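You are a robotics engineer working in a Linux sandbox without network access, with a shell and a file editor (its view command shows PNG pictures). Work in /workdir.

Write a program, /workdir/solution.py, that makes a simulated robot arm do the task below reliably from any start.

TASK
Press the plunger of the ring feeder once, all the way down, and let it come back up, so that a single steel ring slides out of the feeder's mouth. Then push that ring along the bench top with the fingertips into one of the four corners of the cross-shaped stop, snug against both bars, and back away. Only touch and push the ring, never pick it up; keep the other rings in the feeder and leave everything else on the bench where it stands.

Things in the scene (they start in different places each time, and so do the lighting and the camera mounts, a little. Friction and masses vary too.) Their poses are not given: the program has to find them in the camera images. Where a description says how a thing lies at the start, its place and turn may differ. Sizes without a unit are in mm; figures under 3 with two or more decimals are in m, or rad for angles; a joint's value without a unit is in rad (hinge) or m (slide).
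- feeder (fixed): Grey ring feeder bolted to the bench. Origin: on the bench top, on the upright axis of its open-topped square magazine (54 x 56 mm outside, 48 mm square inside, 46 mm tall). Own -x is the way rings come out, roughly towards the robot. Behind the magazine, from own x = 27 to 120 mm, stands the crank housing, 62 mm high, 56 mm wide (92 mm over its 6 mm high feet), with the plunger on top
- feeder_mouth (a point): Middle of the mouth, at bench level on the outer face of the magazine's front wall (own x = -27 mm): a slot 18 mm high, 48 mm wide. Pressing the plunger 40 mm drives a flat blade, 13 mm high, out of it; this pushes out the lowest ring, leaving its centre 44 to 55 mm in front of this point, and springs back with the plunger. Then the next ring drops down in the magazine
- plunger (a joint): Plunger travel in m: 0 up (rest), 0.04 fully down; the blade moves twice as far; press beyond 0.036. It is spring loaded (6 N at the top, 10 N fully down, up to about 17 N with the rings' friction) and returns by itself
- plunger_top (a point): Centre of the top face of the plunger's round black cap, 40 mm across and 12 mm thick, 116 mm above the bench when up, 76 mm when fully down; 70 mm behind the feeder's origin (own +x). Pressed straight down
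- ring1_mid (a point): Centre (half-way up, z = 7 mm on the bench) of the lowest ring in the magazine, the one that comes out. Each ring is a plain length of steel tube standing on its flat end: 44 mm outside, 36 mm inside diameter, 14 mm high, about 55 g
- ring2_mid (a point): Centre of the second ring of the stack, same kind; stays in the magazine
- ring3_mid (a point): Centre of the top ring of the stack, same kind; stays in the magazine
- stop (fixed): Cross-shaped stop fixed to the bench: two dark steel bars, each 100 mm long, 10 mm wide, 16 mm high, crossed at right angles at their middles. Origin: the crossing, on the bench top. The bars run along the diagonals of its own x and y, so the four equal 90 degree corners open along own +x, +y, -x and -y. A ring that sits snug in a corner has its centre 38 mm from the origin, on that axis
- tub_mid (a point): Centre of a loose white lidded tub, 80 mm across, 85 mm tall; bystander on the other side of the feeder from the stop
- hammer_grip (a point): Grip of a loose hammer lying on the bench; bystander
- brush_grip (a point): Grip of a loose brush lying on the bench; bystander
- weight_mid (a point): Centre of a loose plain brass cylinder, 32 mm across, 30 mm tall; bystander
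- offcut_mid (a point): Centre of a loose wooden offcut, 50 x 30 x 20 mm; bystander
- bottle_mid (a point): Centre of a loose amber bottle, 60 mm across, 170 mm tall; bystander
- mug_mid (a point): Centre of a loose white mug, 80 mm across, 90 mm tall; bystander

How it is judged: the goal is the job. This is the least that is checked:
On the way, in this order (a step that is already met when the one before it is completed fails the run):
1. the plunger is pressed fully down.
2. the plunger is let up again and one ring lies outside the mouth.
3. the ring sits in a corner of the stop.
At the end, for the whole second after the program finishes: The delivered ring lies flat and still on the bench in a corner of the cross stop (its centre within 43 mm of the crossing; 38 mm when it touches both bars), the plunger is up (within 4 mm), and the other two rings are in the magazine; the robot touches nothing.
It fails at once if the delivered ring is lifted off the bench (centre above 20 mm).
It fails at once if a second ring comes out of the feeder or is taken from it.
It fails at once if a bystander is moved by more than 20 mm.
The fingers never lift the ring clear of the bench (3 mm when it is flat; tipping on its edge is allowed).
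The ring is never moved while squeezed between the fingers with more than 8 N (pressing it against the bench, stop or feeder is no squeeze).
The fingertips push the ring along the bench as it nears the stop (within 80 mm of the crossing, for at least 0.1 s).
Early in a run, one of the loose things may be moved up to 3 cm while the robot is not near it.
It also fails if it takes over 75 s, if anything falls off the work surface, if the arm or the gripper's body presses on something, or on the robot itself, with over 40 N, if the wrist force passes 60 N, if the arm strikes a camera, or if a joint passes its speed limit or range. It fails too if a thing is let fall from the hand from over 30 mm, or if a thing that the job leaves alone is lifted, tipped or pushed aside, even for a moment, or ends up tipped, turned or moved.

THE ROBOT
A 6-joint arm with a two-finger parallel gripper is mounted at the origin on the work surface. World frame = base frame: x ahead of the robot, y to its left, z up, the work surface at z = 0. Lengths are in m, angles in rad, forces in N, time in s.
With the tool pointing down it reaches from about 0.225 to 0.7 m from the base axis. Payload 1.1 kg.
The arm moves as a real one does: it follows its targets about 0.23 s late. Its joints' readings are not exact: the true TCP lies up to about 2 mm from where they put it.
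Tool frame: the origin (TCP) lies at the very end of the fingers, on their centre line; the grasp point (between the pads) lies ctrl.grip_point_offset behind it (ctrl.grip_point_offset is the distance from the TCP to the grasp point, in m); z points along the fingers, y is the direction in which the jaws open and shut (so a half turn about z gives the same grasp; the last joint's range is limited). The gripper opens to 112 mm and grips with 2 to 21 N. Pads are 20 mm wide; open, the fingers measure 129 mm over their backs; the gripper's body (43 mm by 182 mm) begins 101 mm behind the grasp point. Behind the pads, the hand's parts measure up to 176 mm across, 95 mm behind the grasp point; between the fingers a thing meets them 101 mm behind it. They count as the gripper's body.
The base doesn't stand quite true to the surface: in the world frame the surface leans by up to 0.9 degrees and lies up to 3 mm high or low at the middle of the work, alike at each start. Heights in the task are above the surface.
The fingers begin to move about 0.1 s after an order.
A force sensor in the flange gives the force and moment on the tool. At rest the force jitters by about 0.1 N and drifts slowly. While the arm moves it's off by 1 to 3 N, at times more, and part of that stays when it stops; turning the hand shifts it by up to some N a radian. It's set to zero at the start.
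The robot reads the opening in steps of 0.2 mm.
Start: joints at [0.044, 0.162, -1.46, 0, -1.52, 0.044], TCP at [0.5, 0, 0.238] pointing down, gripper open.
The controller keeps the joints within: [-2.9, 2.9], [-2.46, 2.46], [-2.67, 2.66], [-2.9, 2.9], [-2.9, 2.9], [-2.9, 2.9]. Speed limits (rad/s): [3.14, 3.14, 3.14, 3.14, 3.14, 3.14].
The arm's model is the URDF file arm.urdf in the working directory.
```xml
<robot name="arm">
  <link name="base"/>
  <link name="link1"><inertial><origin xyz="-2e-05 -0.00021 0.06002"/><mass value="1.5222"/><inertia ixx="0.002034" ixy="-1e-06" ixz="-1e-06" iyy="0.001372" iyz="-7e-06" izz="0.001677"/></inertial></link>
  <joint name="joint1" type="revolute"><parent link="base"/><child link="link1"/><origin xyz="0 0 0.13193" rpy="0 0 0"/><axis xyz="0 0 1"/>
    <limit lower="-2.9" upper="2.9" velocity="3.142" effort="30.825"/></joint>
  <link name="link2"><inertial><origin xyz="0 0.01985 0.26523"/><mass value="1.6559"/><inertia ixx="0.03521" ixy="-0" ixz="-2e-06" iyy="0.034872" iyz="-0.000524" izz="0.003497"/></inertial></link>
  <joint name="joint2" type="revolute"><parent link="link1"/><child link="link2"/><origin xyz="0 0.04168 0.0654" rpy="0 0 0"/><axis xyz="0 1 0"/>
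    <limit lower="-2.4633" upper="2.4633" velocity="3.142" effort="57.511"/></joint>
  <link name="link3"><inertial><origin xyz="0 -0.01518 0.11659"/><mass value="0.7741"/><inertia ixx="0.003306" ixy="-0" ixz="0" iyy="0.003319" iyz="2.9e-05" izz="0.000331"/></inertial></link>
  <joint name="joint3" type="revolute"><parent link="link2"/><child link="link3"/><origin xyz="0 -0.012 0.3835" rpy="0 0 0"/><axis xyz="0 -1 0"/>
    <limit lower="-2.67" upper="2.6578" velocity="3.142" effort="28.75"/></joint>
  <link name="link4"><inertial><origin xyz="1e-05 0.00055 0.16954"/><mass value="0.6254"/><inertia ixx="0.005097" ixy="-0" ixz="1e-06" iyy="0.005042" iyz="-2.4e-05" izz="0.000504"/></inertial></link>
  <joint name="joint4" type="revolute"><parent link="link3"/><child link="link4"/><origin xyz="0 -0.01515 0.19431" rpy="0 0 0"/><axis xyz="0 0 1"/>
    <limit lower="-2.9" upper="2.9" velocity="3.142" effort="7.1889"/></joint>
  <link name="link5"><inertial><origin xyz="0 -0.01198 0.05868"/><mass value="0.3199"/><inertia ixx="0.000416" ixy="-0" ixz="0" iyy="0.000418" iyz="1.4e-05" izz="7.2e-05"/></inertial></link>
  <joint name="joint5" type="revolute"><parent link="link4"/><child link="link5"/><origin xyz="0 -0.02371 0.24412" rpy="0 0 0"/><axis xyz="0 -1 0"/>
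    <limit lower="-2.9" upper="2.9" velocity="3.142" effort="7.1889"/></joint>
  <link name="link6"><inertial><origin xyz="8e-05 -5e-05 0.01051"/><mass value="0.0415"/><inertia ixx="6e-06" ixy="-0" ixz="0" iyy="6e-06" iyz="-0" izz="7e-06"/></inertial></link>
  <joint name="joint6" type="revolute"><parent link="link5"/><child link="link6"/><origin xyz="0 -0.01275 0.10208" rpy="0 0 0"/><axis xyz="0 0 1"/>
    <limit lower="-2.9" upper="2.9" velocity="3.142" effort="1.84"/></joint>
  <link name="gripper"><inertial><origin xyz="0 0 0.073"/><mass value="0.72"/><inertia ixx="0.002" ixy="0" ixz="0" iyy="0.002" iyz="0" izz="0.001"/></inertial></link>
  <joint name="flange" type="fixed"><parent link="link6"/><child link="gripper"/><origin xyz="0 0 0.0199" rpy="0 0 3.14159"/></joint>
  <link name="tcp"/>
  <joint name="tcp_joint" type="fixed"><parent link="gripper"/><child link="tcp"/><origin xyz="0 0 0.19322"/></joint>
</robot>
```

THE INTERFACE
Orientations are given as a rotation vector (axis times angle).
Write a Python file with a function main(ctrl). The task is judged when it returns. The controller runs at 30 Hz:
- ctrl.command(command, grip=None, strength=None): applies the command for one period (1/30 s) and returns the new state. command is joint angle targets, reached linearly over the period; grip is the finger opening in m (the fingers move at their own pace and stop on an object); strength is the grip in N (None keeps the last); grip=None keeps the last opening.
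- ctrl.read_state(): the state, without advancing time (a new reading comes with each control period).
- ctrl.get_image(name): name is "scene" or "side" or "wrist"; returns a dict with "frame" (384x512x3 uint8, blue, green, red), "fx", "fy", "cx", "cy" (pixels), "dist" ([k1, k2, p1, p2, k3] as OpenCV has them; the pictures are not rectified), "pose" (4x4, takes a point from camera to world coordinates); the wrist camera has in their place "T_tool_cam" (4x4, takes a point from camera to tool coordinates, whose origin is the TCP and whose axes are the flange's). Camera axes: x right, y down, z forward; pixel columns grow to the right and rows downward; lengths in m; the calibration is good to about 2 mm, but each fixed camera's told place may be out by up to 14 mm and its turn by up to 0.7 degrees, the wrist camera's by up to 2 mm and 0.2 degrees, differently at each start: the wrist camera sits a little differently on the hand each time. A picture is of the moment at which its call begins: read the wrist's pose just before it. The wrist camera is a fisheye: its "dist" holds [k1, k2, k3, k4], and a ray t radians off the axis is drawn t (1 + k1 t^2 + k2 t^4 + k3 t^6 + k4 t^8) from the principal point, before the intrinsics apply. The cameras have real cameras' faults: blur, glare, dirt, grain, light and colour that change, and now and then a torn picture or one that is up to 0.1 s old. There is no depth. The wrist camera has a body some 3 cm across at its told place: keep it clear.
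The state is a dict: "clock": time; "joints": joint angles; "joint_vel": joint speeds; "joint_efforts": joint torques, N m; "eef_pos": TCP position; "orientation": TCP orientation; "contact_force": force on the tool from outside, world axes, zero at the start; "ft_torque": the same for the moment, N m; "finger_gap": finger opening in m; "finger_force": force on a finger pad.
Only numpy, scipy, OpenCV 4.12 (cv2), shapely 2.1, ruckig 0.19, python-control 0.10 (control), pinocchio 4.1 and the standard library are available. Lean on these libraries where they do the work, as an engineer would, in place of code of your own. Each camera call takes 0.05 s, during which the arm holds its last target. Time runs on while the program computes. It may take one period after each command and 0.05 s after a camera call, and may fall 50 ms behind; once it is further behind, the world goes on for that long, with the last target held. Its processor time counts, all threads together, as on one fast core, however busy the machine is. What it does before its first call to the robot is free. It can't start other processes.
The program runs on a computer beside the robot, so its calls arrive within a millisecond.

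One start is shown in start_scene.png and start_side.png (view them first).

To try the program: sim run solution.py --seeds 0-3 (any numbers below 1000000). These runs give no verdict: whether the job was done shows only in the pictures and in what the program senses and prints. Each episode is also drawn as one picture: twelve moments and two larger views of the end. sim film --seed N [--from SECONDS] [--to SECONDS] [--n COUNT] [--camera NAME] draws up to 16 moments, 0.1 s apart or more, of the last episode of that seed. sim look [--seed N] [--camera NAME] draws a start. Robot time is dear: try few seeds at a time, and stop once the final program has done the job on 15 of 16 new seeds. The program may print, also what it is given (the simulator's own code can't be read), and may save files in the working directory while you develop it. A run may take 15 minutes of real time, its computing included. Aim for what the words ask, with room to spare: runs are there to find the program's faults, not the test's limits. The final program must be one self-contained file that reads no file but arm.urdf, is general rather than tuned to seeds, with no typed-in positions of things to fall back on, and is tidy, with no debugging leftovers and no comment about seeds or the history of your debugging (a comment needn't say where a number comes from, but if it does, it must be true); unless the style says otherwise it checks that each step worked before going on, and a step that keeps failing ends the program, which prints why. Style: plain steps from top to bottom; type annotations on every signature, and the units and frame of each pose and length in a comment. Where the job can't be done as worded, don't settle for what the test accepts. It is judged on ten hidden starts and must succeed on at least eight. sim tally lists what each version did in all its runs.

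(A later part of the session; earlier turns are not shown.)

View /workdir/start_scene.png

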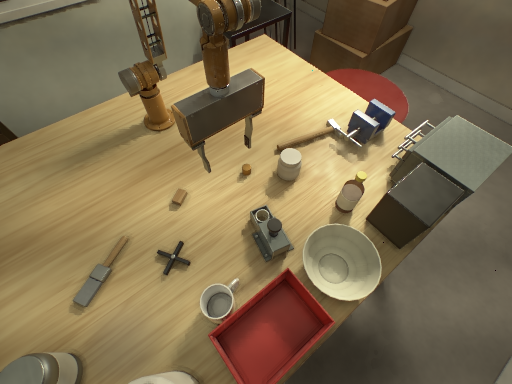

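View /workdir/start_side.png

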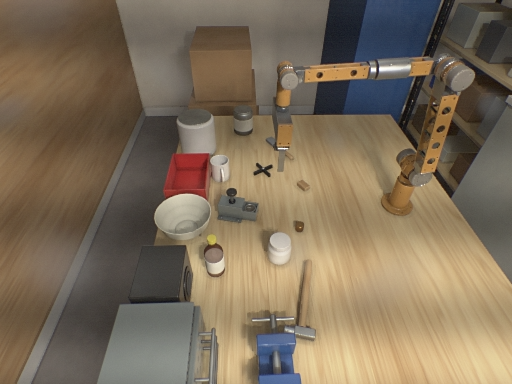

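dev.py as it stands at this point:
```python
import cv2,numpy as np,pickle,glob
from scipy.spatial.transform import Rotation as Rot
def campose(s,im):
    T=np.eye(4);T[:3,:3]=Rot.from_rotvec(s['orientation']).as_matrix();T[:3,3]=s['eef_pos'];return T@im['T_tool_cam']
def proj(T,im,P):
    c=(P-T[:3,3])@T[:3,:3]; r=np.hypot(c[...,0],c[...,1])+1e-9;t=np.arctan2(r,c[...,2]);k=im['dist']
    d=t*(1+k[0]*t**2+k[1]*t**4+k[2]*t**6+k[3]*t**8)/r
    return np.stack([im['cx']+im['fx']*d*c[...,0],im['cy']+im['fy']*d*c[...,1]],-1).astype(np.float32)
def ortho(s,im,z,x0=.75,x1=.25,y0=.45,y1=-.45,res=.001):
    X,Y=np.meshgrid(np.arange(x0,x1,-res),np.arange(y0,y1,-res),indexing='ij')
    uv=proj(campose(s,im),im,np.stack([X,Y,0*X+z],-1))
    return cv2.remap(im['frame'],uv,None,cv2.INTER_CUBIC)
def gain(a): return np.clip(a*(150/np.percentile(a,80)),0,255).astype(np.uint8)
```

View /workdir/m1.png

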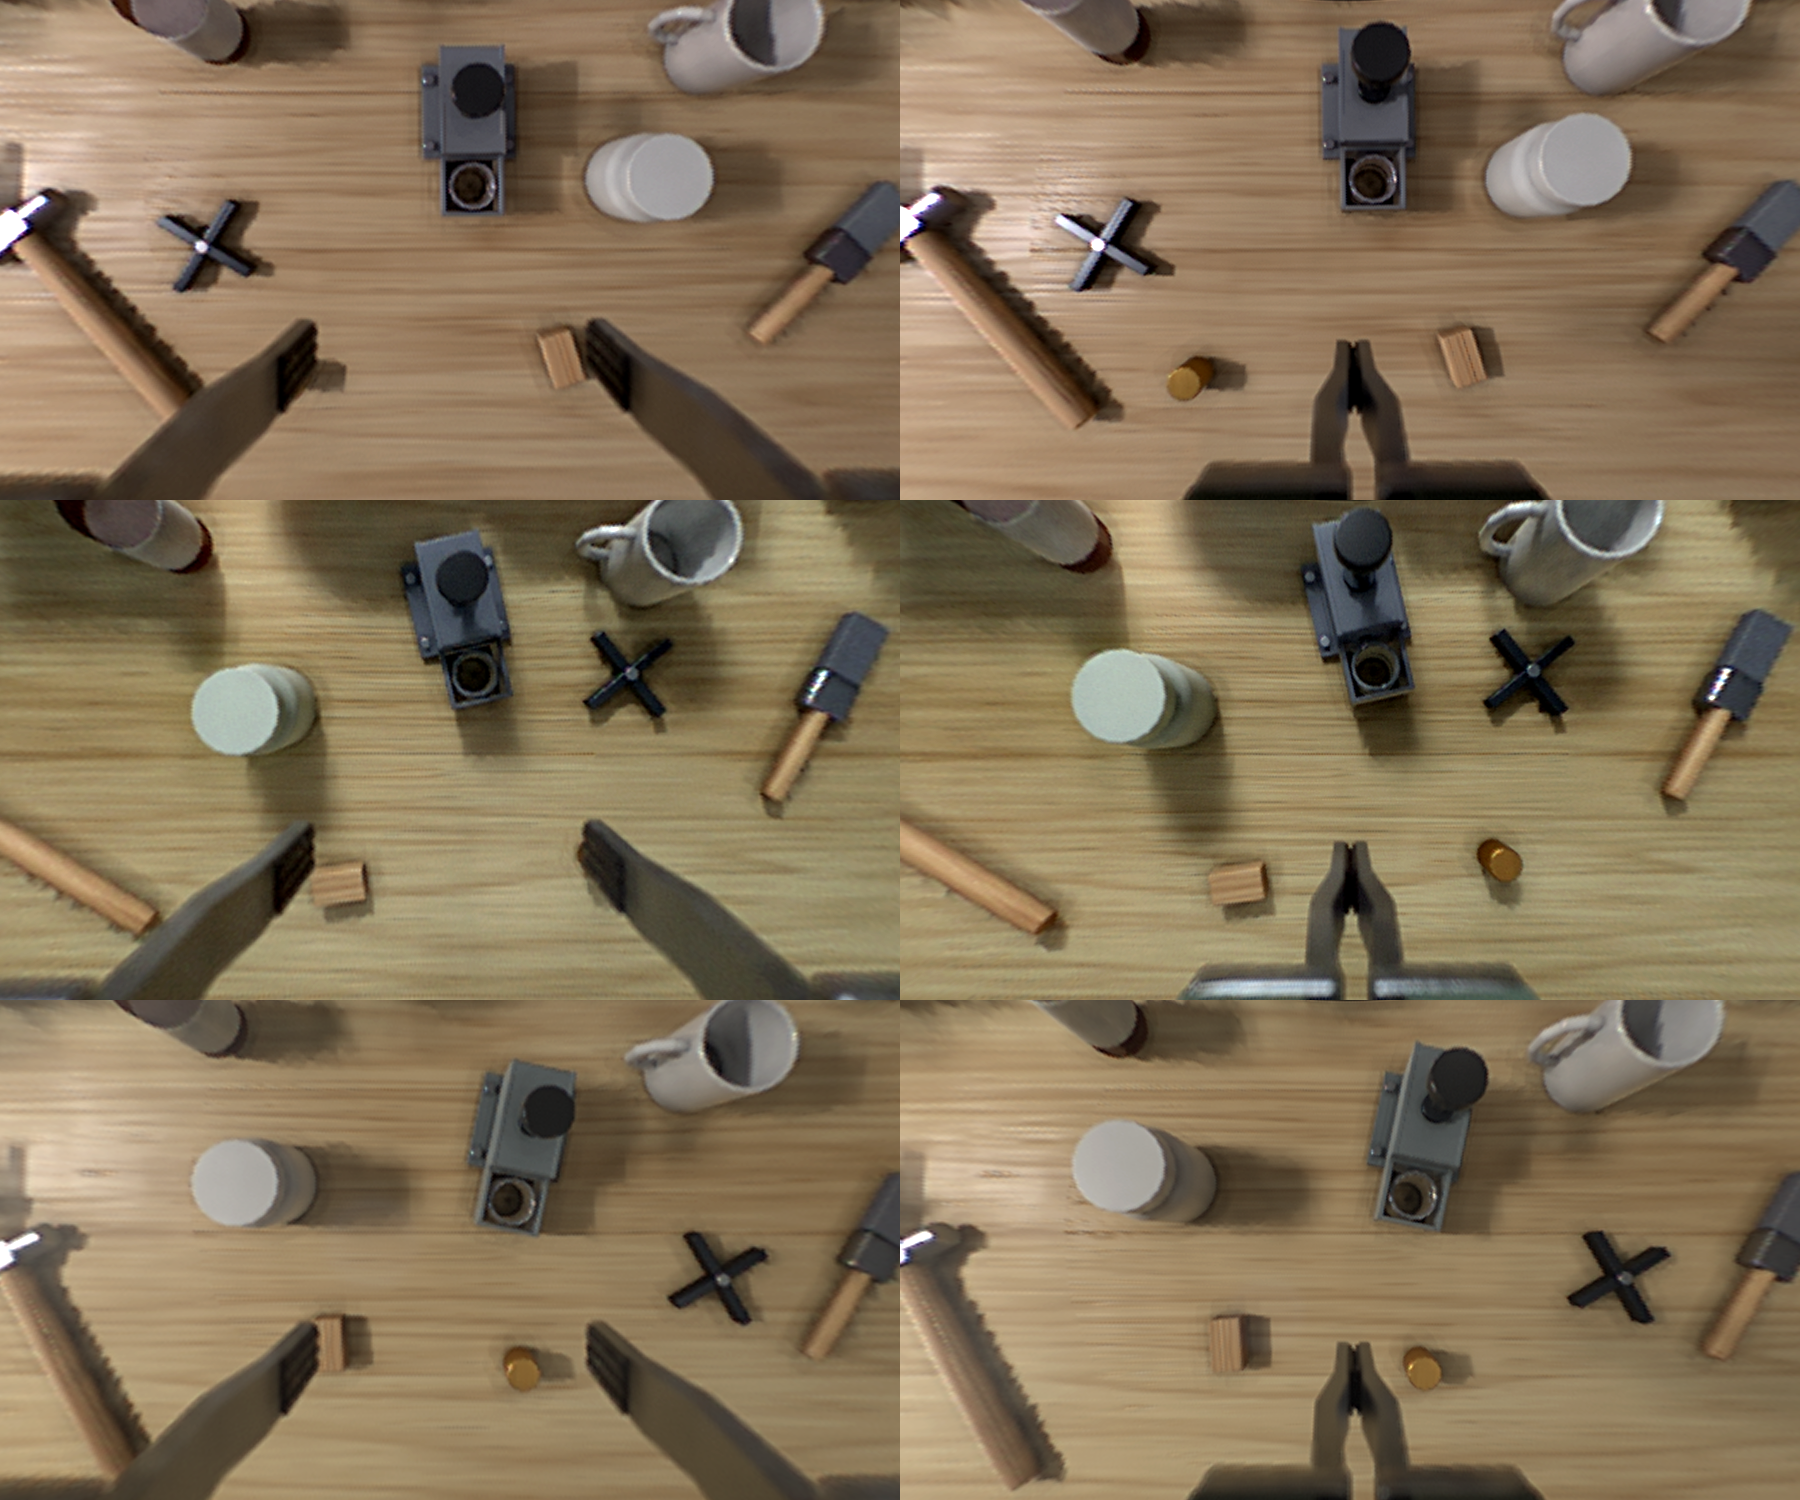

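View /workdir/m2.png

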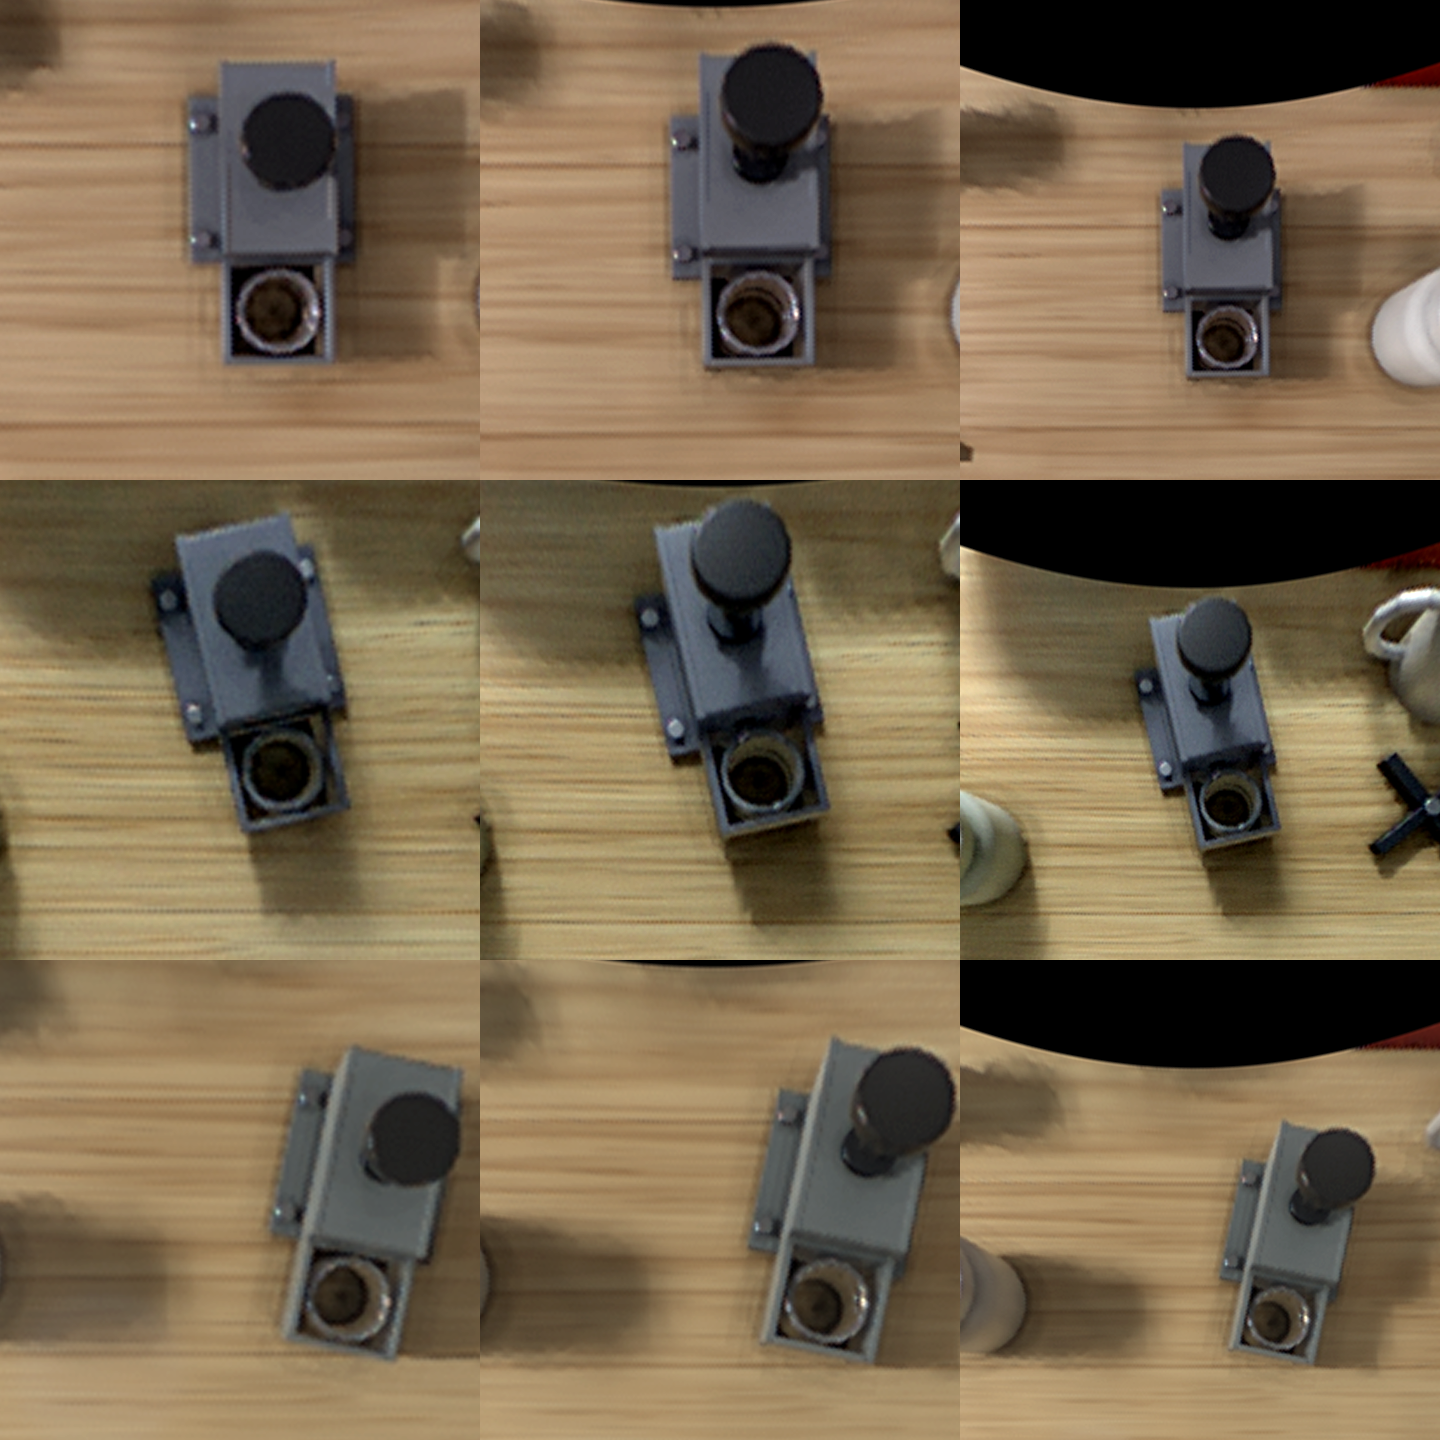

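```bash
cd /workdir; mkdir -p looks; time (for s in $(seq 1 48); do f=$(sim look --seed $s --camera wrist | sed 's/picture: //'); mv $f looks/w$s.png; done)
python -c "
from dev import *
o=pickle.load(open(sorted(glob.glob('data/p_*'))[0],'rb'))
s,im=o[0][1:]
for k in range(2):
  ims=[]
  for i in range(1+24*k,25+24*k):
    im['frame']=cv2.imread(f'looks/w{i}.png'); a=gain(ortho(s,im,0,res=.002)); cv2.putText(a,str(i),(5,20),0,.6,(0,255,0),2); ims.append(a)
  cv2.imwrite(f'm{k+1}.png',np.vstack([np.hstack(ims[j:j+4]) for j in range(0,24,4)]))
"
```

View /workdir/m1.png

View /workdir/m2.png

```text

real	4m14.210s
user	0m3.090s
sys	0m1.269s
```

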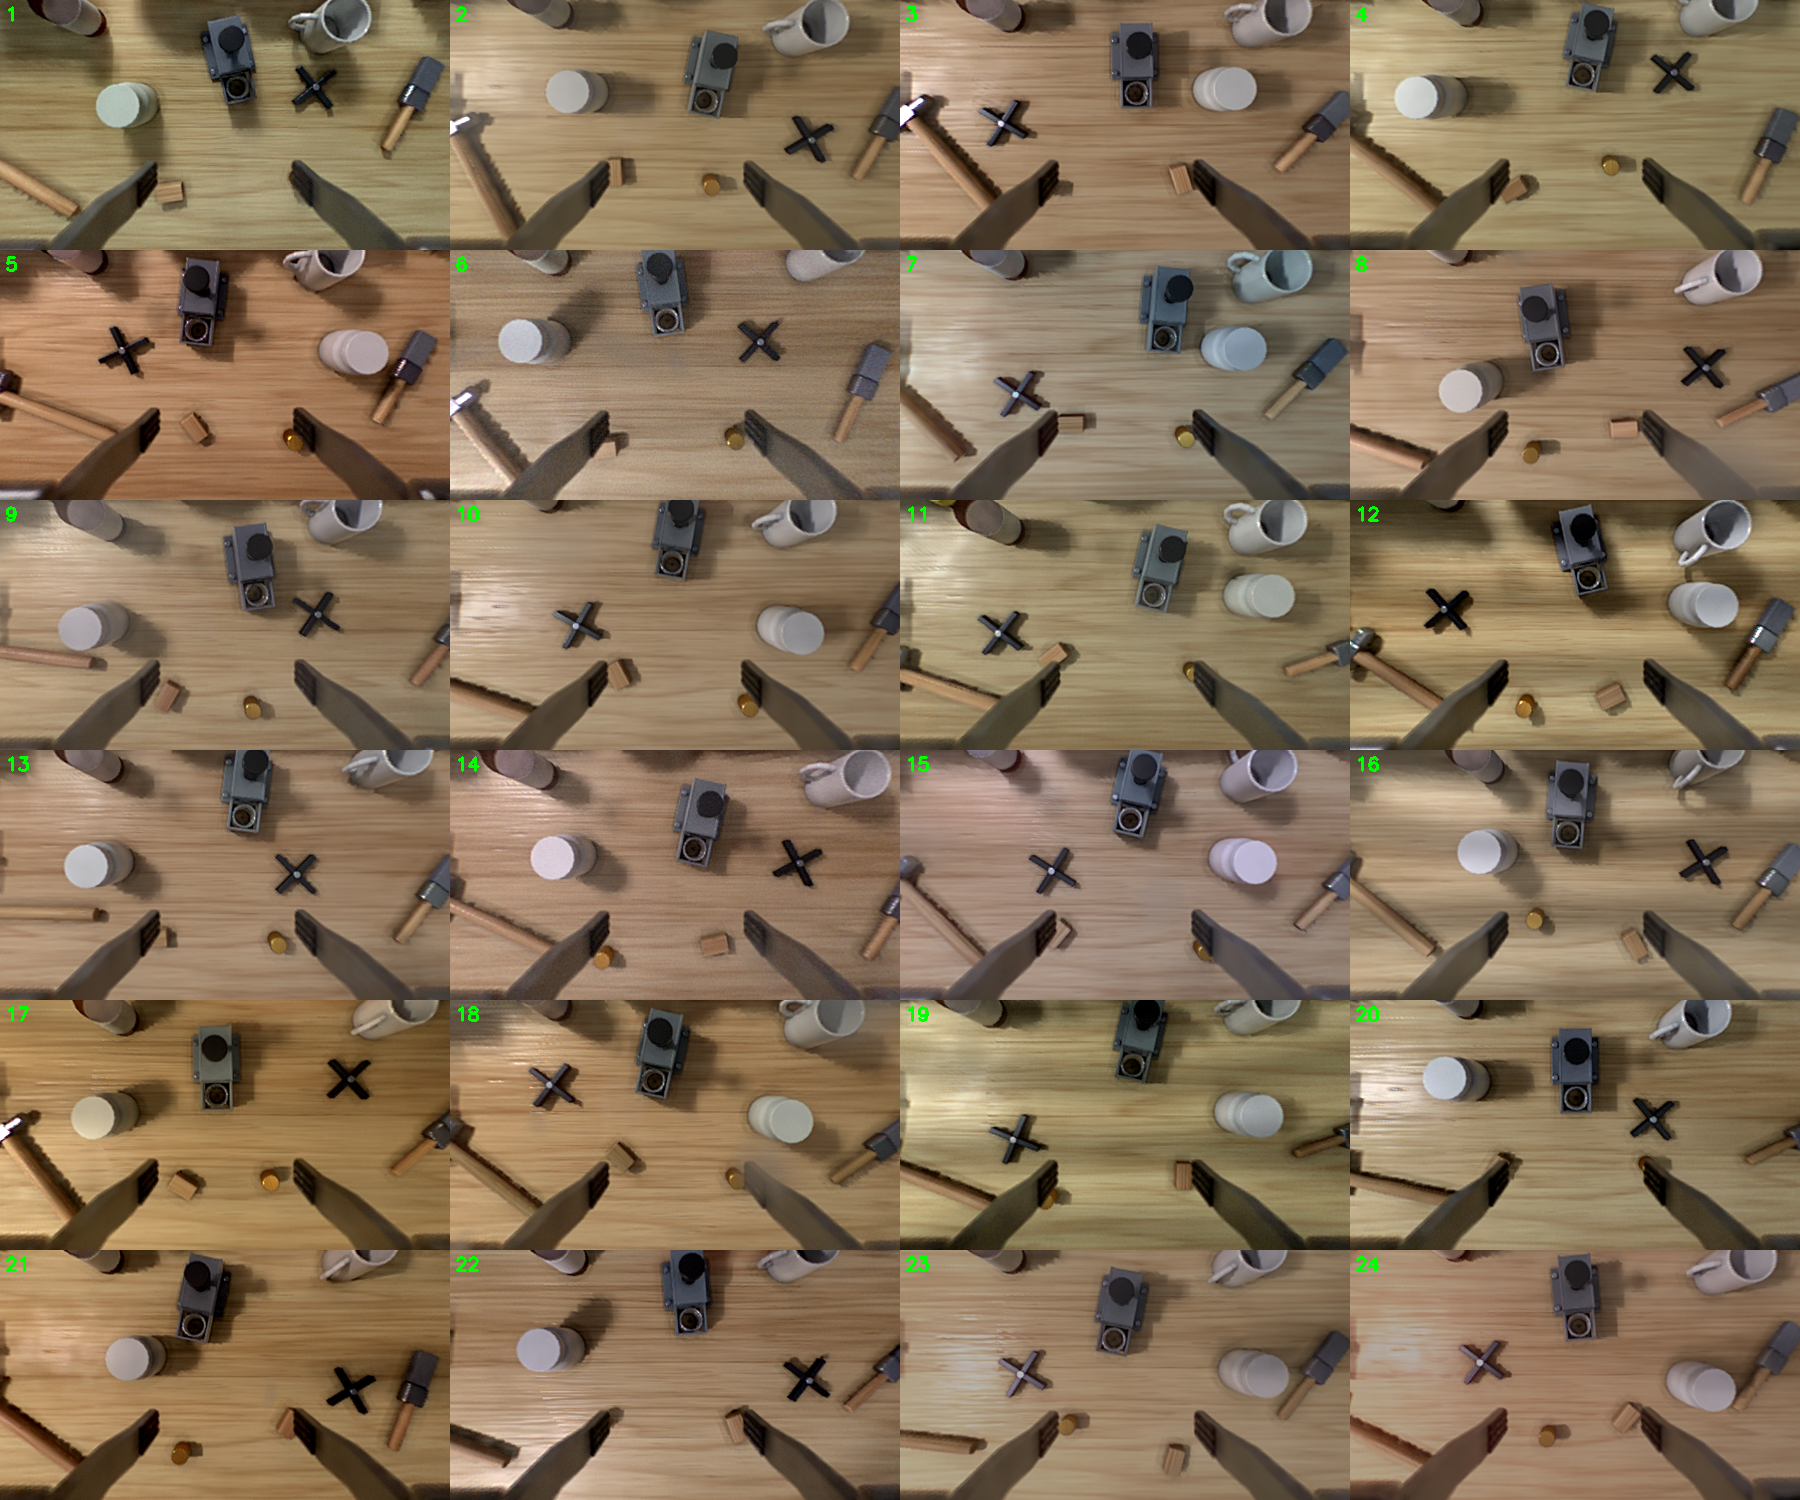

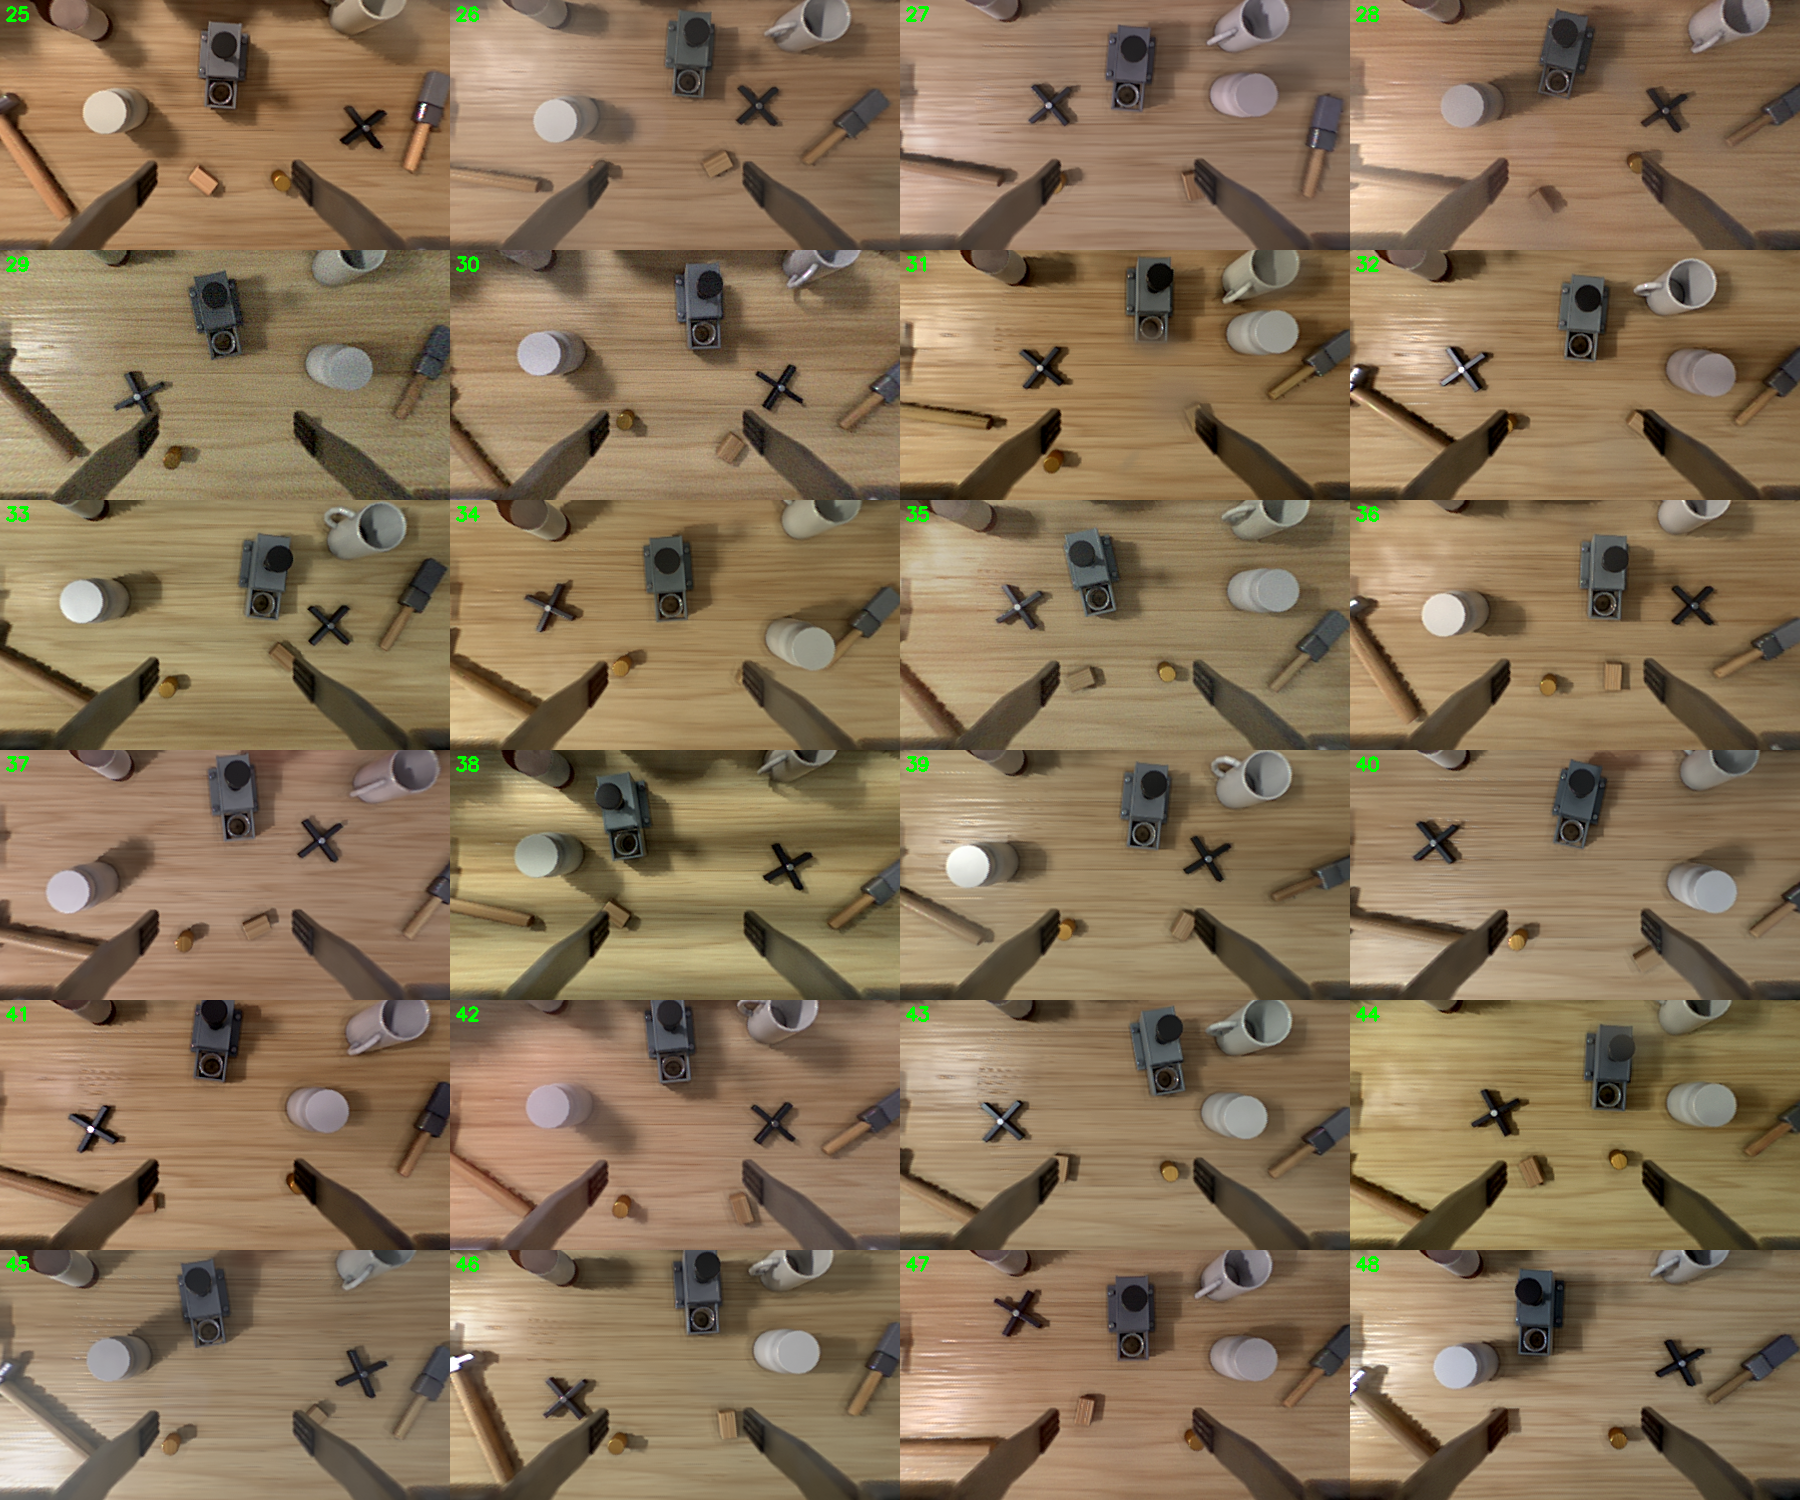

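```bash
cd /workdir; cat > solution.py <<'E'
"""Press one ring out of the feeder and push it into a corner of the cross stop.

Units are m, rad, N and s. Positions are in the world (base) frame unless a comment says otherwise.
A flat pose is (x, y, yaw). A hand pose is (x, y, z, yaw) of the TCP with the fingers pointing
down; its yaw is the direction of the hand's camera side, which is also the way it pushes.
"""
from dataclasses import dataclass
from typing import Any

import cv2
import numpy as np
import pinocchio as pin
import ruckig
from scipy.spatial.transform import Rotation

cv2.setNumThreads(1)

PERIOD = 1 / 30  # s
ARM_LAG = 0.23  # s

# Things: m, in their own frames, heights above the bench.
RING_RADIUS = 0.022
CAP_X, CAP_RADIUS, CAP_HEIGHT = 0.070, 0.020, 0.116
PLUNGER_TRAVEL = 0.040
DELIVERY_X = -0.077  # about where the feeder leaves a ring's centre
SNUG = 0.038  # from the crossing to the centre of a ring that touches both bars

TRAVEL_Z = 0.15  # m, TCP height for moving about and looking


class StepFailed(Exception):
    """A step did not work; the message says why."""


def unit(angle: float | np.ndarray) -> np.ndarray:
    """Horizontal unit vector(s) at an angle (rad) from +x."""
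    return np.stack([np.cos(angle), np.sin(angle)], axis=-1)


def place(pose: np.ndarray, points: np.ndarray) -> np.ndarray:
    """Points (..., 2; m) from the frame of a flat pose into the world."""
    c, s = unit(pose[2])
    return pose[:2] + np.asarray(points) @ np.array([[c, s], [-s, c]])


# ---------------------------------------------------------------- seeing


@dataclass
class View:
    """A wrist picture with its calibration."""

    picture: np.ndarray  # logarithm of blue, green, red
    calibration: dict[str, Any]
    camera: np.ndarray  # 4x4, camera to world, m

    def pixels(self, points: np.ndarray) -> np.ndarray:
        """Fisheye pixel (column, row) of world points (..., 3; m)."""
        c = self.calibration
        local = ((points - self.camera[:3, 3]) @ self.camera[:3, :3]).astype(np.float32)
        off_axis = np.hypot(local[..., 0], local[..., 1]) + 1e-9
        t = np.arctan2(off_axis, local[..., 2])
        k1, k2, k3, k4 = map(float, c["dist"])
        tt = t * t
        scale = t * (1 + tt * (k1 + tt * (k2 + tt * (k3 + tt * k4)))) / off_axis
        return np.dstack([float(c["cx"]) + float(c["fx"]) * scale * local[..., 0],
                          float(c["cy"]) + float(c["fy"]) * scale * local[..., 1]])


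@dataclass
class Grid:
    """Square cells over the bench: rows run along world x, columns along world y."""

    corner: np.ndarray  # centre of cell (0, 0), m
    shape: tuple[int, int]
    step: float  # m

    @staticmethod
    def around(centre: np.ndarray, half_size: float | np.ndarray, step: float) -> "Grid":
        """The grid that reaches half_size (m; one value or x, y) to each side of centre (m)."""
        half = np.ceil(np.broadcast_to(half_size, 2) / step).astype(int)
        return Grid(centre - half * step, (2 * half[0] + 1, 2 * half[1] + 1), step)

    def points(self) -> np.ndarray:
        """World x, y (m) of every cell."""
        return self.corner + self.step * np.dstack(np.indices(self.shape))

    def pixels(self, view: View, z: float) -> np.ndarray:
        """Where the cells, raised to height z (m), lie in a view."""
        return view.pixels(np.dstack([self.points(), np.full(self.shape, z)]))


# An outline is a list of (height, points, normals) in a thing's own frame: m, (n, 2) m, (n,) rad.
Edge = tuple[float, np.ndarray, np.ndarray]
EDGE_SPACING = 0.005  # m between outline points


def circle(z: float, radius: float, x: float = 0.0) -> Edge:
    """A level circle about own (x, 0) at height z; m."""
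    angles = np.linspace(0, 2 * np.pi, round(4 * np.pi * radius / EDGE_SPACING), endpoint=False)
    return z, (x, 0) + radius * unit(angles), angles


def polygon(z: float, corners: np.ndarray) -> Edge:
    """A level closed polygon at height z through corners (n, 2); m."""
    points, normals = [], []
    for a, b in zip(corners, np.roll(corners, -1, axis=0)):
        count = round(np.linalg.norm(b - a) / EDGE_SPACING)
        points += [a + (b - a) * (i + 0.5) / count for i in range(count)]
        normals += [np.arctan2(a[0] - b[0], b[1] - a[1])] * count
    return z, np.array(points), np.array(normals)


def box(x_from: float, x_to: float, half_width: float) -> np.ndarray:
    """Corners (m) of a rectangle that is symmetric about own x."""
    return np.array([(x_from, -half_width), (x_to, -half_width), (x_to, half_width), (x_from, half_width)])


CROSS = np.vstack([place(np.array([0, 0, np.pi / 4 + k * np.pi / 2]),
                         [(0.005, -0.005), (0.05, -0.005), (0.05, 0.005)]) for k in range(4)])
STOP = [polygon(0.016, CROSS)]
FEEDER = [circle(CAP_HEIGHT, CAP_RADIUS, CAP_X), polygon(0.062, box(0.027, 0.120, 0.028)),
          polygon(0.046, box(-0.027, 0.027, 0.028)), polygon(0.046, box(-0.024, 0.024, 0.024))]
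RING = [circle(0.014, RING_RADIUS), circle(0.014, 0.018)]


def edge_field(view: View, grid: Grid, z: float) -> np.ndarray:
    """Edges on the plane at height z (m), as cosine and sine of twice their direction.

    They are scaled by the contrast around them, so light, shade and glare matter little.
    """
    plane = cv2.remap(view.picture, grid.pixels(view, z), None, cv2.INTER_LINEAR, borderMode=cv2.BORDER_REPLICATE)
    plane = cv2.GaussianBlur(plane, (0, 0), max(0.6, 0.0008 / grid.step))
    per_mm = 0.001 / grid.step / 8
    gx = cv2.Sobel(plane, cv2.CV_32F, 0, 1, scale=per_mm)
    gy = cv2.Sobel(plane, cv2.CV_32F, 1, 0, scale=per_mm)
    xx, yy, xy = (np.einsum("ijk,ijk->ij", a, b) / 3 for a, b in ((gx, gx), (gy, gy), (gx, gy)))
    energy = xx + yy
    contrast = 0.5 * (energy + cv2.GaussianBlur(energy, (0, 0), 0.003 / grid.step)) + 0.02**2
    return np.stack([xx - yy, 2 * xy]) / contrast


def match(views: list[View], outline: list[Edge], grid: Grid, yaws: np.ndarray, bench_z: float) -> tuple[np.ndarray, float]:
    """The flat pose on the grid, with one of the yaws (rad), that fits the outline best, and its score (to about 1)."""
    pad = int(max(np.linalg.norm(points, axis=1).max() for _, points, _ in outline) / grid.step) + 3
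    rows, columns = grid.shape
    padded = Grid(grid.corner - pad * grid.step, (rows + 2 * pad, columns + 2 * pad), grid.step)
    fields = {z: sum(edge_field(view, padded, bench_z + z) for view in views) / len(views)
              for z in {edge[0] for edge in outline}}
    scores = np.zeros((len(yaws), rows, columns), np.float32)
    for score, yaw in zip(scores, yaws):
        for z, points, normals in outline:
            cells = pad + np.round(place(np.array([0, 0, yaw]), points) / grid.step).astype(int)
            for (i, j), (c, s) in zip(cells, unit(2 * (normals + yaw)).tolist()):
                field = fields[z][:, i:i + rows, j:j + columns]
                score += c * field[0] + s * field[1]
    k, i, j = np.unravel_index(scores.argmax(), scores.shape)
    pose = np.array([*(grid.corner + grid.step * np.array([i, j])), yaws[k]])
    return pose, float(scores[k, i, j]) / sum(len(points) for _, points, _ in outline)


def refine(views: list[View], outline: list[Edge], pose: np.ndarray, bench_z: float) -> tuple[np.ndarray, float]:
    """Match finely close to a flat pose."""
    return match(views, outline, Grid.around(pose[:2], 0.010, 0.0005), pose[2] + np.radians(np.arange(-6, 7)), bench_z)


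def make_view(image: dict[str, Any], state: dict[str, Any]) -> View:
    tool = np.eye(4)
    tool[:3, :3] = Rotation.from_rotvec(state["orientation"]).as_matrix()
    tool[:3, 3] = state["eef_pos"]
    frame = image["frame"].astype(np.float32)
    level = float(np.median(frame[:len(frame) // 2])) + 1
    return View(np.log(frame / level + 0.2), image, tool @ image["T_tool_cam"])


# ---------------------------------------------------------------- moving


class Arm:
    """Cartesian moves of the hand, fingers down."""

    def __init__(self, ctrl: Any) -> None:
        self.model = pin.buildModelFromUrdf("arm.urdf")
        self.data = self.model.createData()
        self.tcp = self.model.getFrameId("tcp")
        self.ctrl = ctrl
        self.state = ctrl.read_state()
        self.joints = np.array(self.state["joints"])  # last target, rad
        self.target = self.pose()  # last target, hand pose

    def pose(self) -> np.ndarray:
        """The measured hand pose."""
        x_axis = Rotation.from_rotvec(self.state["orientation"]).as_matrix()[:, 0]
        return np.array([*self.state["eef_pos"], np.arctan2(x_axis[1], x_axis[0])])

    def step(self, pose: np.ndarray) -> None:
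        """Command a hand pose for one period."""
        goal = pin.SE3(pin.rpy.rpyToMatrix(np.pi, 0, pose[3]), np.array(pose[:3]))
        joints = self.joints.copy()
        for _ in range(4):
            jacobian = pin.computeFrameJacobian(self.model, self.data, joints, self.tcp)
            pin.framesForwardKinematics(self.model, self.data, joints)
            joints += np.linalg.solve(jacobian, pin.log6(self.data.oMf[self.tcp].actInv(goal)).vector)
        if np.abs(joints - self.joints).max() > 2.5 * PERIOD or (np.abs(joints) > self.model.upperPositionLimit - 0.03).any():
            raise StepFailed(f"hand pose {np.round(pose, 3)} is out of reach")
        self.joints, self.target = joints, np.array(pose)
        self.state = self.ctrl.command(joints)

    def wait(self, seconds: float) -> np.ndarray:
        """Hold still; returns the mean force on the tool (N, world) over the last few periods."""
        forces = []
        for _ in range(round(seconds / PERIOD)):
            self.step(self.target)
            forces.append(self.state["contact_force"])
        return np.mean(forces[-4:], axis=0)

    def set_fingers(self, gap: float, strength: float) -> None:
        """Order a finger opening (m) and grip limit (N); the fingers move on during later moves."""
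        self.state = self.ctrl.command(self.joints, grip=gap, strength=strength)

    def move(self, pose: np.ndarray, speed: float = 0.25) -> None:
        """Go straight to a hand pose at up to speed (m/s)."""
        way = pose - self.target
        start = self.target
        length = max(np.linalg.norm(way[:3]), abs(way[3]) * speed / 1.3, 1e-6)
        for s in profile(length, speed):
            self.step(start + way * s / length)

    def feel(self, direction: np.ndarray, distance: float, speed: float, force: float, rest: np.ndarray) -> bool:
        """Creep along a unit direction for up to distance (m) at speed (m/s); True if stopped by resistance.

        The resistance must pass force (N), counted from the reading rest (N, world).
        """
        start = self.target
        travelled = np.minimum(np.arange(1, (distance / speed + ARM_LAG) / PERIOD + 1) * speed * PERIOD, distance)
        for s in travelled:
            self.step(start + np.append(direction * s, 0))
            self.log.append((self.state['clock'], *self.target[:3], *self.state['eef_pos'], *(self.state['contact_force']-rest)))
            if (rest - self.state["contact_force"]) @ direction > force:
                ahead = (self.target[:3] - self.state["eef_pos"]) @ direction
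                self.step(self.target - np.append(direction * min(ahead, speed * ARM_LAG), 0))
                return True
        return False

    def look(self) -> View:
        """Let the arm settle and take a wrist picture; the median of three drops a torn one."""
        self.wait(0.4)
        state = self.ctrl.read_state()
        images = [self.ctrl.get_image("wrist") for _ in range(3)]
        a, b, c = (image["frame"] for image in images)
        median = np.maximum(np.minimum(a, b), np.minimum(np.maximum(a, b), c))
        return make_view({**images[0], "frame": median}, state)


def profile(length: float, speed: float) -> np.ndarray:
    """Distance (m) at each period of a smooth rest-to-rest move over length (m) at up to speed (m/s)."""
    request = ruckig.InputParameter(1)
    request.current_position, request.target_position = [0.0], [length]
    request.max_velocity, request.max_acceleration, request.max_jerk = [speed], [min(0.8, 5 * speed)], [6.0]
    trajectory = ruckig.Trajectory(1)
    ruckig.Ruckig(1).calculate(request, trajectory)
    times = np.arange(PERIOD, trajectory.duration + PERIOD, PERIOD)
    return np.array([trajectory.at_time(min(t, trajectory.duration))[0][0] for t in times])
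E
cat > t1.py <<'E'
import solution as S, numpy as np, cv2, pickle, glob, time
o=pickle.load(open(sorted(glob.glob('data/p_*'))[0],'rb'))
s,im=o[0][1:]
for i in range(1,49):
    im['frame']=cv2.imread(f'looks/w{i}.png'); v=S.make_view(im,s)
    g=S.Grid.around(np.array([.52,0]),np.array([.2,.38]),.002)
    t=time.process_time()
    f,fs=S.match([v],S.FEEDER,g,np.radians(np.arange(-45,46,5)),0); t1=time.process_time()
    st,ss=S.match([v],S.STOP,g,np.radians(np.arange(-45,45,5)),0); t2=time.process_time()
    f2,fs2=S.refine([v],S.FEEDER,f,0); t3=time.process_time();st2,ss2=S.refine([v],S.STOP,st,0)
    # best impostors
    side=np.sign(st[1]); g2=S.Grid.around(np.array([.52,st[1]-side*.38]),np.array([.2,.3]),.002)
    _,si=S.match([v],S.STOP,g2,np.radians(np.arange(-45,45,5)),0)
    fi=max(S.match([v],S.FEEDER,S.Grid.around(np.array([.52,f[1]+d*.2]),np.array([.2,.15]),.002),np.radians(np.arange(-45,46,5)),0)[1] for d in(-1,1))
    print(i,np.round(f2,3),'%.2f %.2f (%.2f)'%(fs,fs2,fi),np.round(st2,3),'%.2f %.2f (%.2f)'%(ss,ss2,si),'t %.2f %.2f %.2f'%(t1-t,t2-t1,t3-t2))
E
OMP_NUM_THREADS=1 python t1.py
```

```text
1 [ 0.576 -0.022  0.227] 0.69 0.87 (0.32) [ 0.577 -0.173 -0.105] 0.66 0.79 (0.45) t 0.64 0.22 0.33
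2 [ 0.55  -0.055 -0.209] 0.70 0.76 (0.30) [ 0.475 -0.26  -0.244] 0.66 0.84 (0.46) t 0.57 0.20 0.34
3 [ 0.564 -0.019  0.017] 0.82 0.84 (0.32) [0.506 0.238 0.244] 0.84 0.96 (0.42) t 0.62 0.21 0.37
4 [ 0.598 -0.014 -0.209] 0.59 0.65 (0.29) [ 0.604 -0.188  0.087] 0.64 0.79 (0.43) t 0.59 0.21 0.34
5 [ 0.589  0.051 -0.105] 0.73 0.78 (0.29) [ 0.549  0.198 -0.349] 0.75 0.84 (0.45) t 0.61 0.19 0.30
6 [0.606 0.016 0.122] 0.62 0.80 (0.26) [ 0.567 -0.163  0.035] 0.56 0.70 (0.47) t 0.62 0.22 0.33
7 [ 0.574 -0.071 -0.087] 0.75 0.79 (0.33) [0.466 0.21  0.192] 0.88 1.01 (0.57) t 0.55 0.19 0.30
8 [0.545 0.051 0.122] 0.77 0.80 (0.32) [ 0.518 -0.25  -0.07 ] 0.70 0.86 (0.43) t 0.59 0.21 0.34
9 [ 0.563 -0.056  0.122] 0.67 0.79 (0.26) [ 0.524 -0.176  0.192] 0.76 0.92 (0.52) t 0.64 0.20 0.39
10 [ 0.617  0.008 -0.192] 0.68 0.71 (0.30) [0.502 0.191 0.279] 0.75 0.96 (0.42) t 0.60 0.20 0.29
11 [ 0.56  -0.05  -0.244] 0.70 0.71 (0.30) [0.488 0.243 0.14 ] 0.71 1.00 (0.46) t 0.55 0.21 0.38
12 [ 0.593 -0.024  0.227] 0.69 0.87 (0.30) [ 0.533  0.251 -0.052] 0.71 0.87 (0.40) t 0.73 0.21 0.32
13 [ 0.614 -0.033 -0.122] 0.69 0.90 (0.28) [ 0.504 -0.136  0.   ] 0.70 0.85 (0.60) t 0.62 0.23 0.36
14 [ 0.553 -0.033 -0.209] 0.68 0.80 (0.29) [ 0.526 -0.238 -0.297] 0.56 0.70 (0.46) t 0.61 0.24 0.33
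15 [ 0.607 -0.009 -0.227] 0.67 0.86 (0.31) [0.511 0.142 0.227] 0.69 0.98 (0.44) t 0.61 0.21 0.37
16 [ 0.584  0.015 -0.087] 0.78 0.93 (0.39) [ 0.528 -0.25  -0.227] 0.64 0.88 (0.51) t 0.60 0.21 0.36
17 [0.56  0.017 0.017] 0.80 0.92 (0.33) [ 0.594 -0.238 -0.035] 0.62 0.73 (0.43) t 0.61 0.20 0.32
18 [ 0.586  0.04  -0.209] 0.76 0.89 (0.32) [0.58  0.24  0.122] 0.73 1.02 (0.42) t 0.57 0.21 0.32
19 [ 0.614 -0.013 -0.227] 0.59 0.76 (0.27) [0.476 0.215 0.401] 0.75 1.03 (0.44) t 0.61 0.20 0.34
20 [0.556 0.001 0.   ] 0.80 0.84 (0.34) [ 0.514 -0.15  -0.087] 0.66 0.79 (0.61) t 0.54 0.19 0.31
21 [ 0.595  0.053 -0.192] 0.71 0.70 (0.28) [ 0.472 -0.244 -0.244] 0.59 0.61 (0.45) t 0.56 0.21 0.41
22 [ 0.606 -0.027  0.07 ] 0.73 0.82 (0.31) [ 0.492 -0.256  0.14 ] 0.66 0.85 (0.48) t 0.58 0.22 0.30
23 [ 0.572  0.022 -0.192] 0.74 0.84 (0.30) [0.504 0.201 0.227] 0.72 0.99 (0.39) t 0.56 0.17 0.35
24 [ 0.596 -0.007  0.087] 0.63 0.70 (0.26) [0.528 0.183 0.14 ] 0.71 0.99 (0.53) t 0.61 0.23 0.39
25 [ 0.566  0.009 -0.07 ] 0.78 0.89 (0.29) [ 0.498 -0.268 -0.122] 0.62 0.84 (0.49) t 0.63 0.21 0.36
26 [ 0.586 -0.023 -0.087] 0.67 0.76 (0.26) [ 0.54  -0.159 -0.035] 0.54 0.62 (0.51) t 0.65 0.23 0.40
27 [ 0.56  -0.004 -0.087] 0.77 0.82 (0.30) [ 0.542  0.147 -0.087] 0.75 0.87 (0.42) t 0.59 0.22 0.35
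28 [ 0.586  0.034 -0.244] 0.69 0.80 (0.33) [ 0.531 -0.173 -0.175] 0.57 0.62 (0.35) t 0.63 0.24 0.37
29 [0.565 0.005 0.192] 0.69 0.66 (0.31) [ 0.462  0.169 -0.314] 0.61 0.81 (0.41) t 0.68 0.23 0.38
30 [ 0.582 -0.05   0.035] 0.66 0.72 (0.29) [ 0.482 -0.196  0.209] 0.80 0.92 (0.43) t 0.61 0.23 0.40
31 [ 0.592 -0.046 -0.035] 0.69 0.70 (0.28) [0.517 0.164 0.105] 0.81 1.03 (0.47) t 0.61 0.21 0.36
32 [ 0.56  -0.009 -0.105] 0.79 0.86 (0.30) [ 0.514  0.218 -0.175] 0.81 0.94 (0.46) t 0.63 0.21 0.38
33 [ 0.545 -0.068 -0.122] 0.68 0.80 (0.27) [ 0.5   -0.2    0.017] 0.69 0.84 (0.46) t 0.60 0.23 0.39
34 [0.542 0.009 0.07 ] 0.80 0.87 (0.32) [0.536 0.244 0.349] 0.80 0.91 (0.44) t 0.65 0.24 0.39
35 [0.554 0.05  0.227] 0.69 0.74 (0.31) [ 0.538  0.206 -0.175] 0.76 0.95 (0.44) t 0.63 0.22 0.40
36 [ 0.544 -0.052 -0.035] 0.69 0.74 (0.26) [ 0.541 -0.228 -0.017] 0.61 0.80 (0.46) t 0.65 0.22 0.37
37 [ 0.596 -0.023  0.105] 0.71 0.80 (0.27) [ 0.569 -0.184 -0.122] 0.63 0.90 (0.46) t 0.64 0.23 0.35
38 [0.564 0.089 0.157] 0.72 0.81 (0.33) [ 0.519 -0.218 -0.279] 0.60 0.73 (0.51) t 0.65 0.23 0.40
39 [ 0.581 -0.032 -0.105] 0.71 0.80 (0.28) [ 0.536 -0.158 -0.227] 0.66 0.76 (0.61) t 0.67 0.22 0.38
40 [ 0.584  0.009 -0.227] 0.65 0.80 (0.30) [ 0.566  0.272 -0.105] 0.83 1.03 (0.44) t 0.63 0.24 0.37
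41 [ 0.615  0.027 -0.122] 0.66 0.85 (0.28) [0.495 0.258 0.262] 0.80 1.03 (0.41) t 0.67 0.22 0.39
42 [0.612 0.004 0.105] 0.77 0.89 (0.25) [ 0.506 -0.19   0.087] 0.75 0.91 (0.44) t 0.57 0.20 0.35
43 [ 0.591 -0.074  0.175] 0.69 0.72 (0.35) [0.51  0.239 0.052] 0.73 0.97 (0.55) t 0.59 0.20 0.38
44 [ 0.56  -0.061 -0.07 ] 0.69 0.77 (0.28) [ 0.526  0.156 -0.297] 0.70 0.89 (0.57) t 0.65 0.24 0.37
45 [0.585 0.032 0.14 ] 0.68 0.81 (0.30) [ 0.505 -0.264 -0.367] 0.62 0.75 (0.38) t 0.67 0.22 0.38
46 [ 0.608 -0.047  0.052] 0.62 0.68 (0.29) [ 0.456  0.214 -0.052] 0.76 1.01 (0.43) t 0.65 0.22 0.35
47 [ 0.559 -0.012  0.017] 0.71 0.79 (0.30) [0.624 0.208 0.262] 0.74 0.85 (0.42) t 0.67 0.22 0.38
48 [ 0.57   0.074 -0.052] 0.70 0.75 (0.28) [ 0.526 -0.204 -0.279] 0.63 0.88 (0.49) t 0.64 0.23 0.37
```

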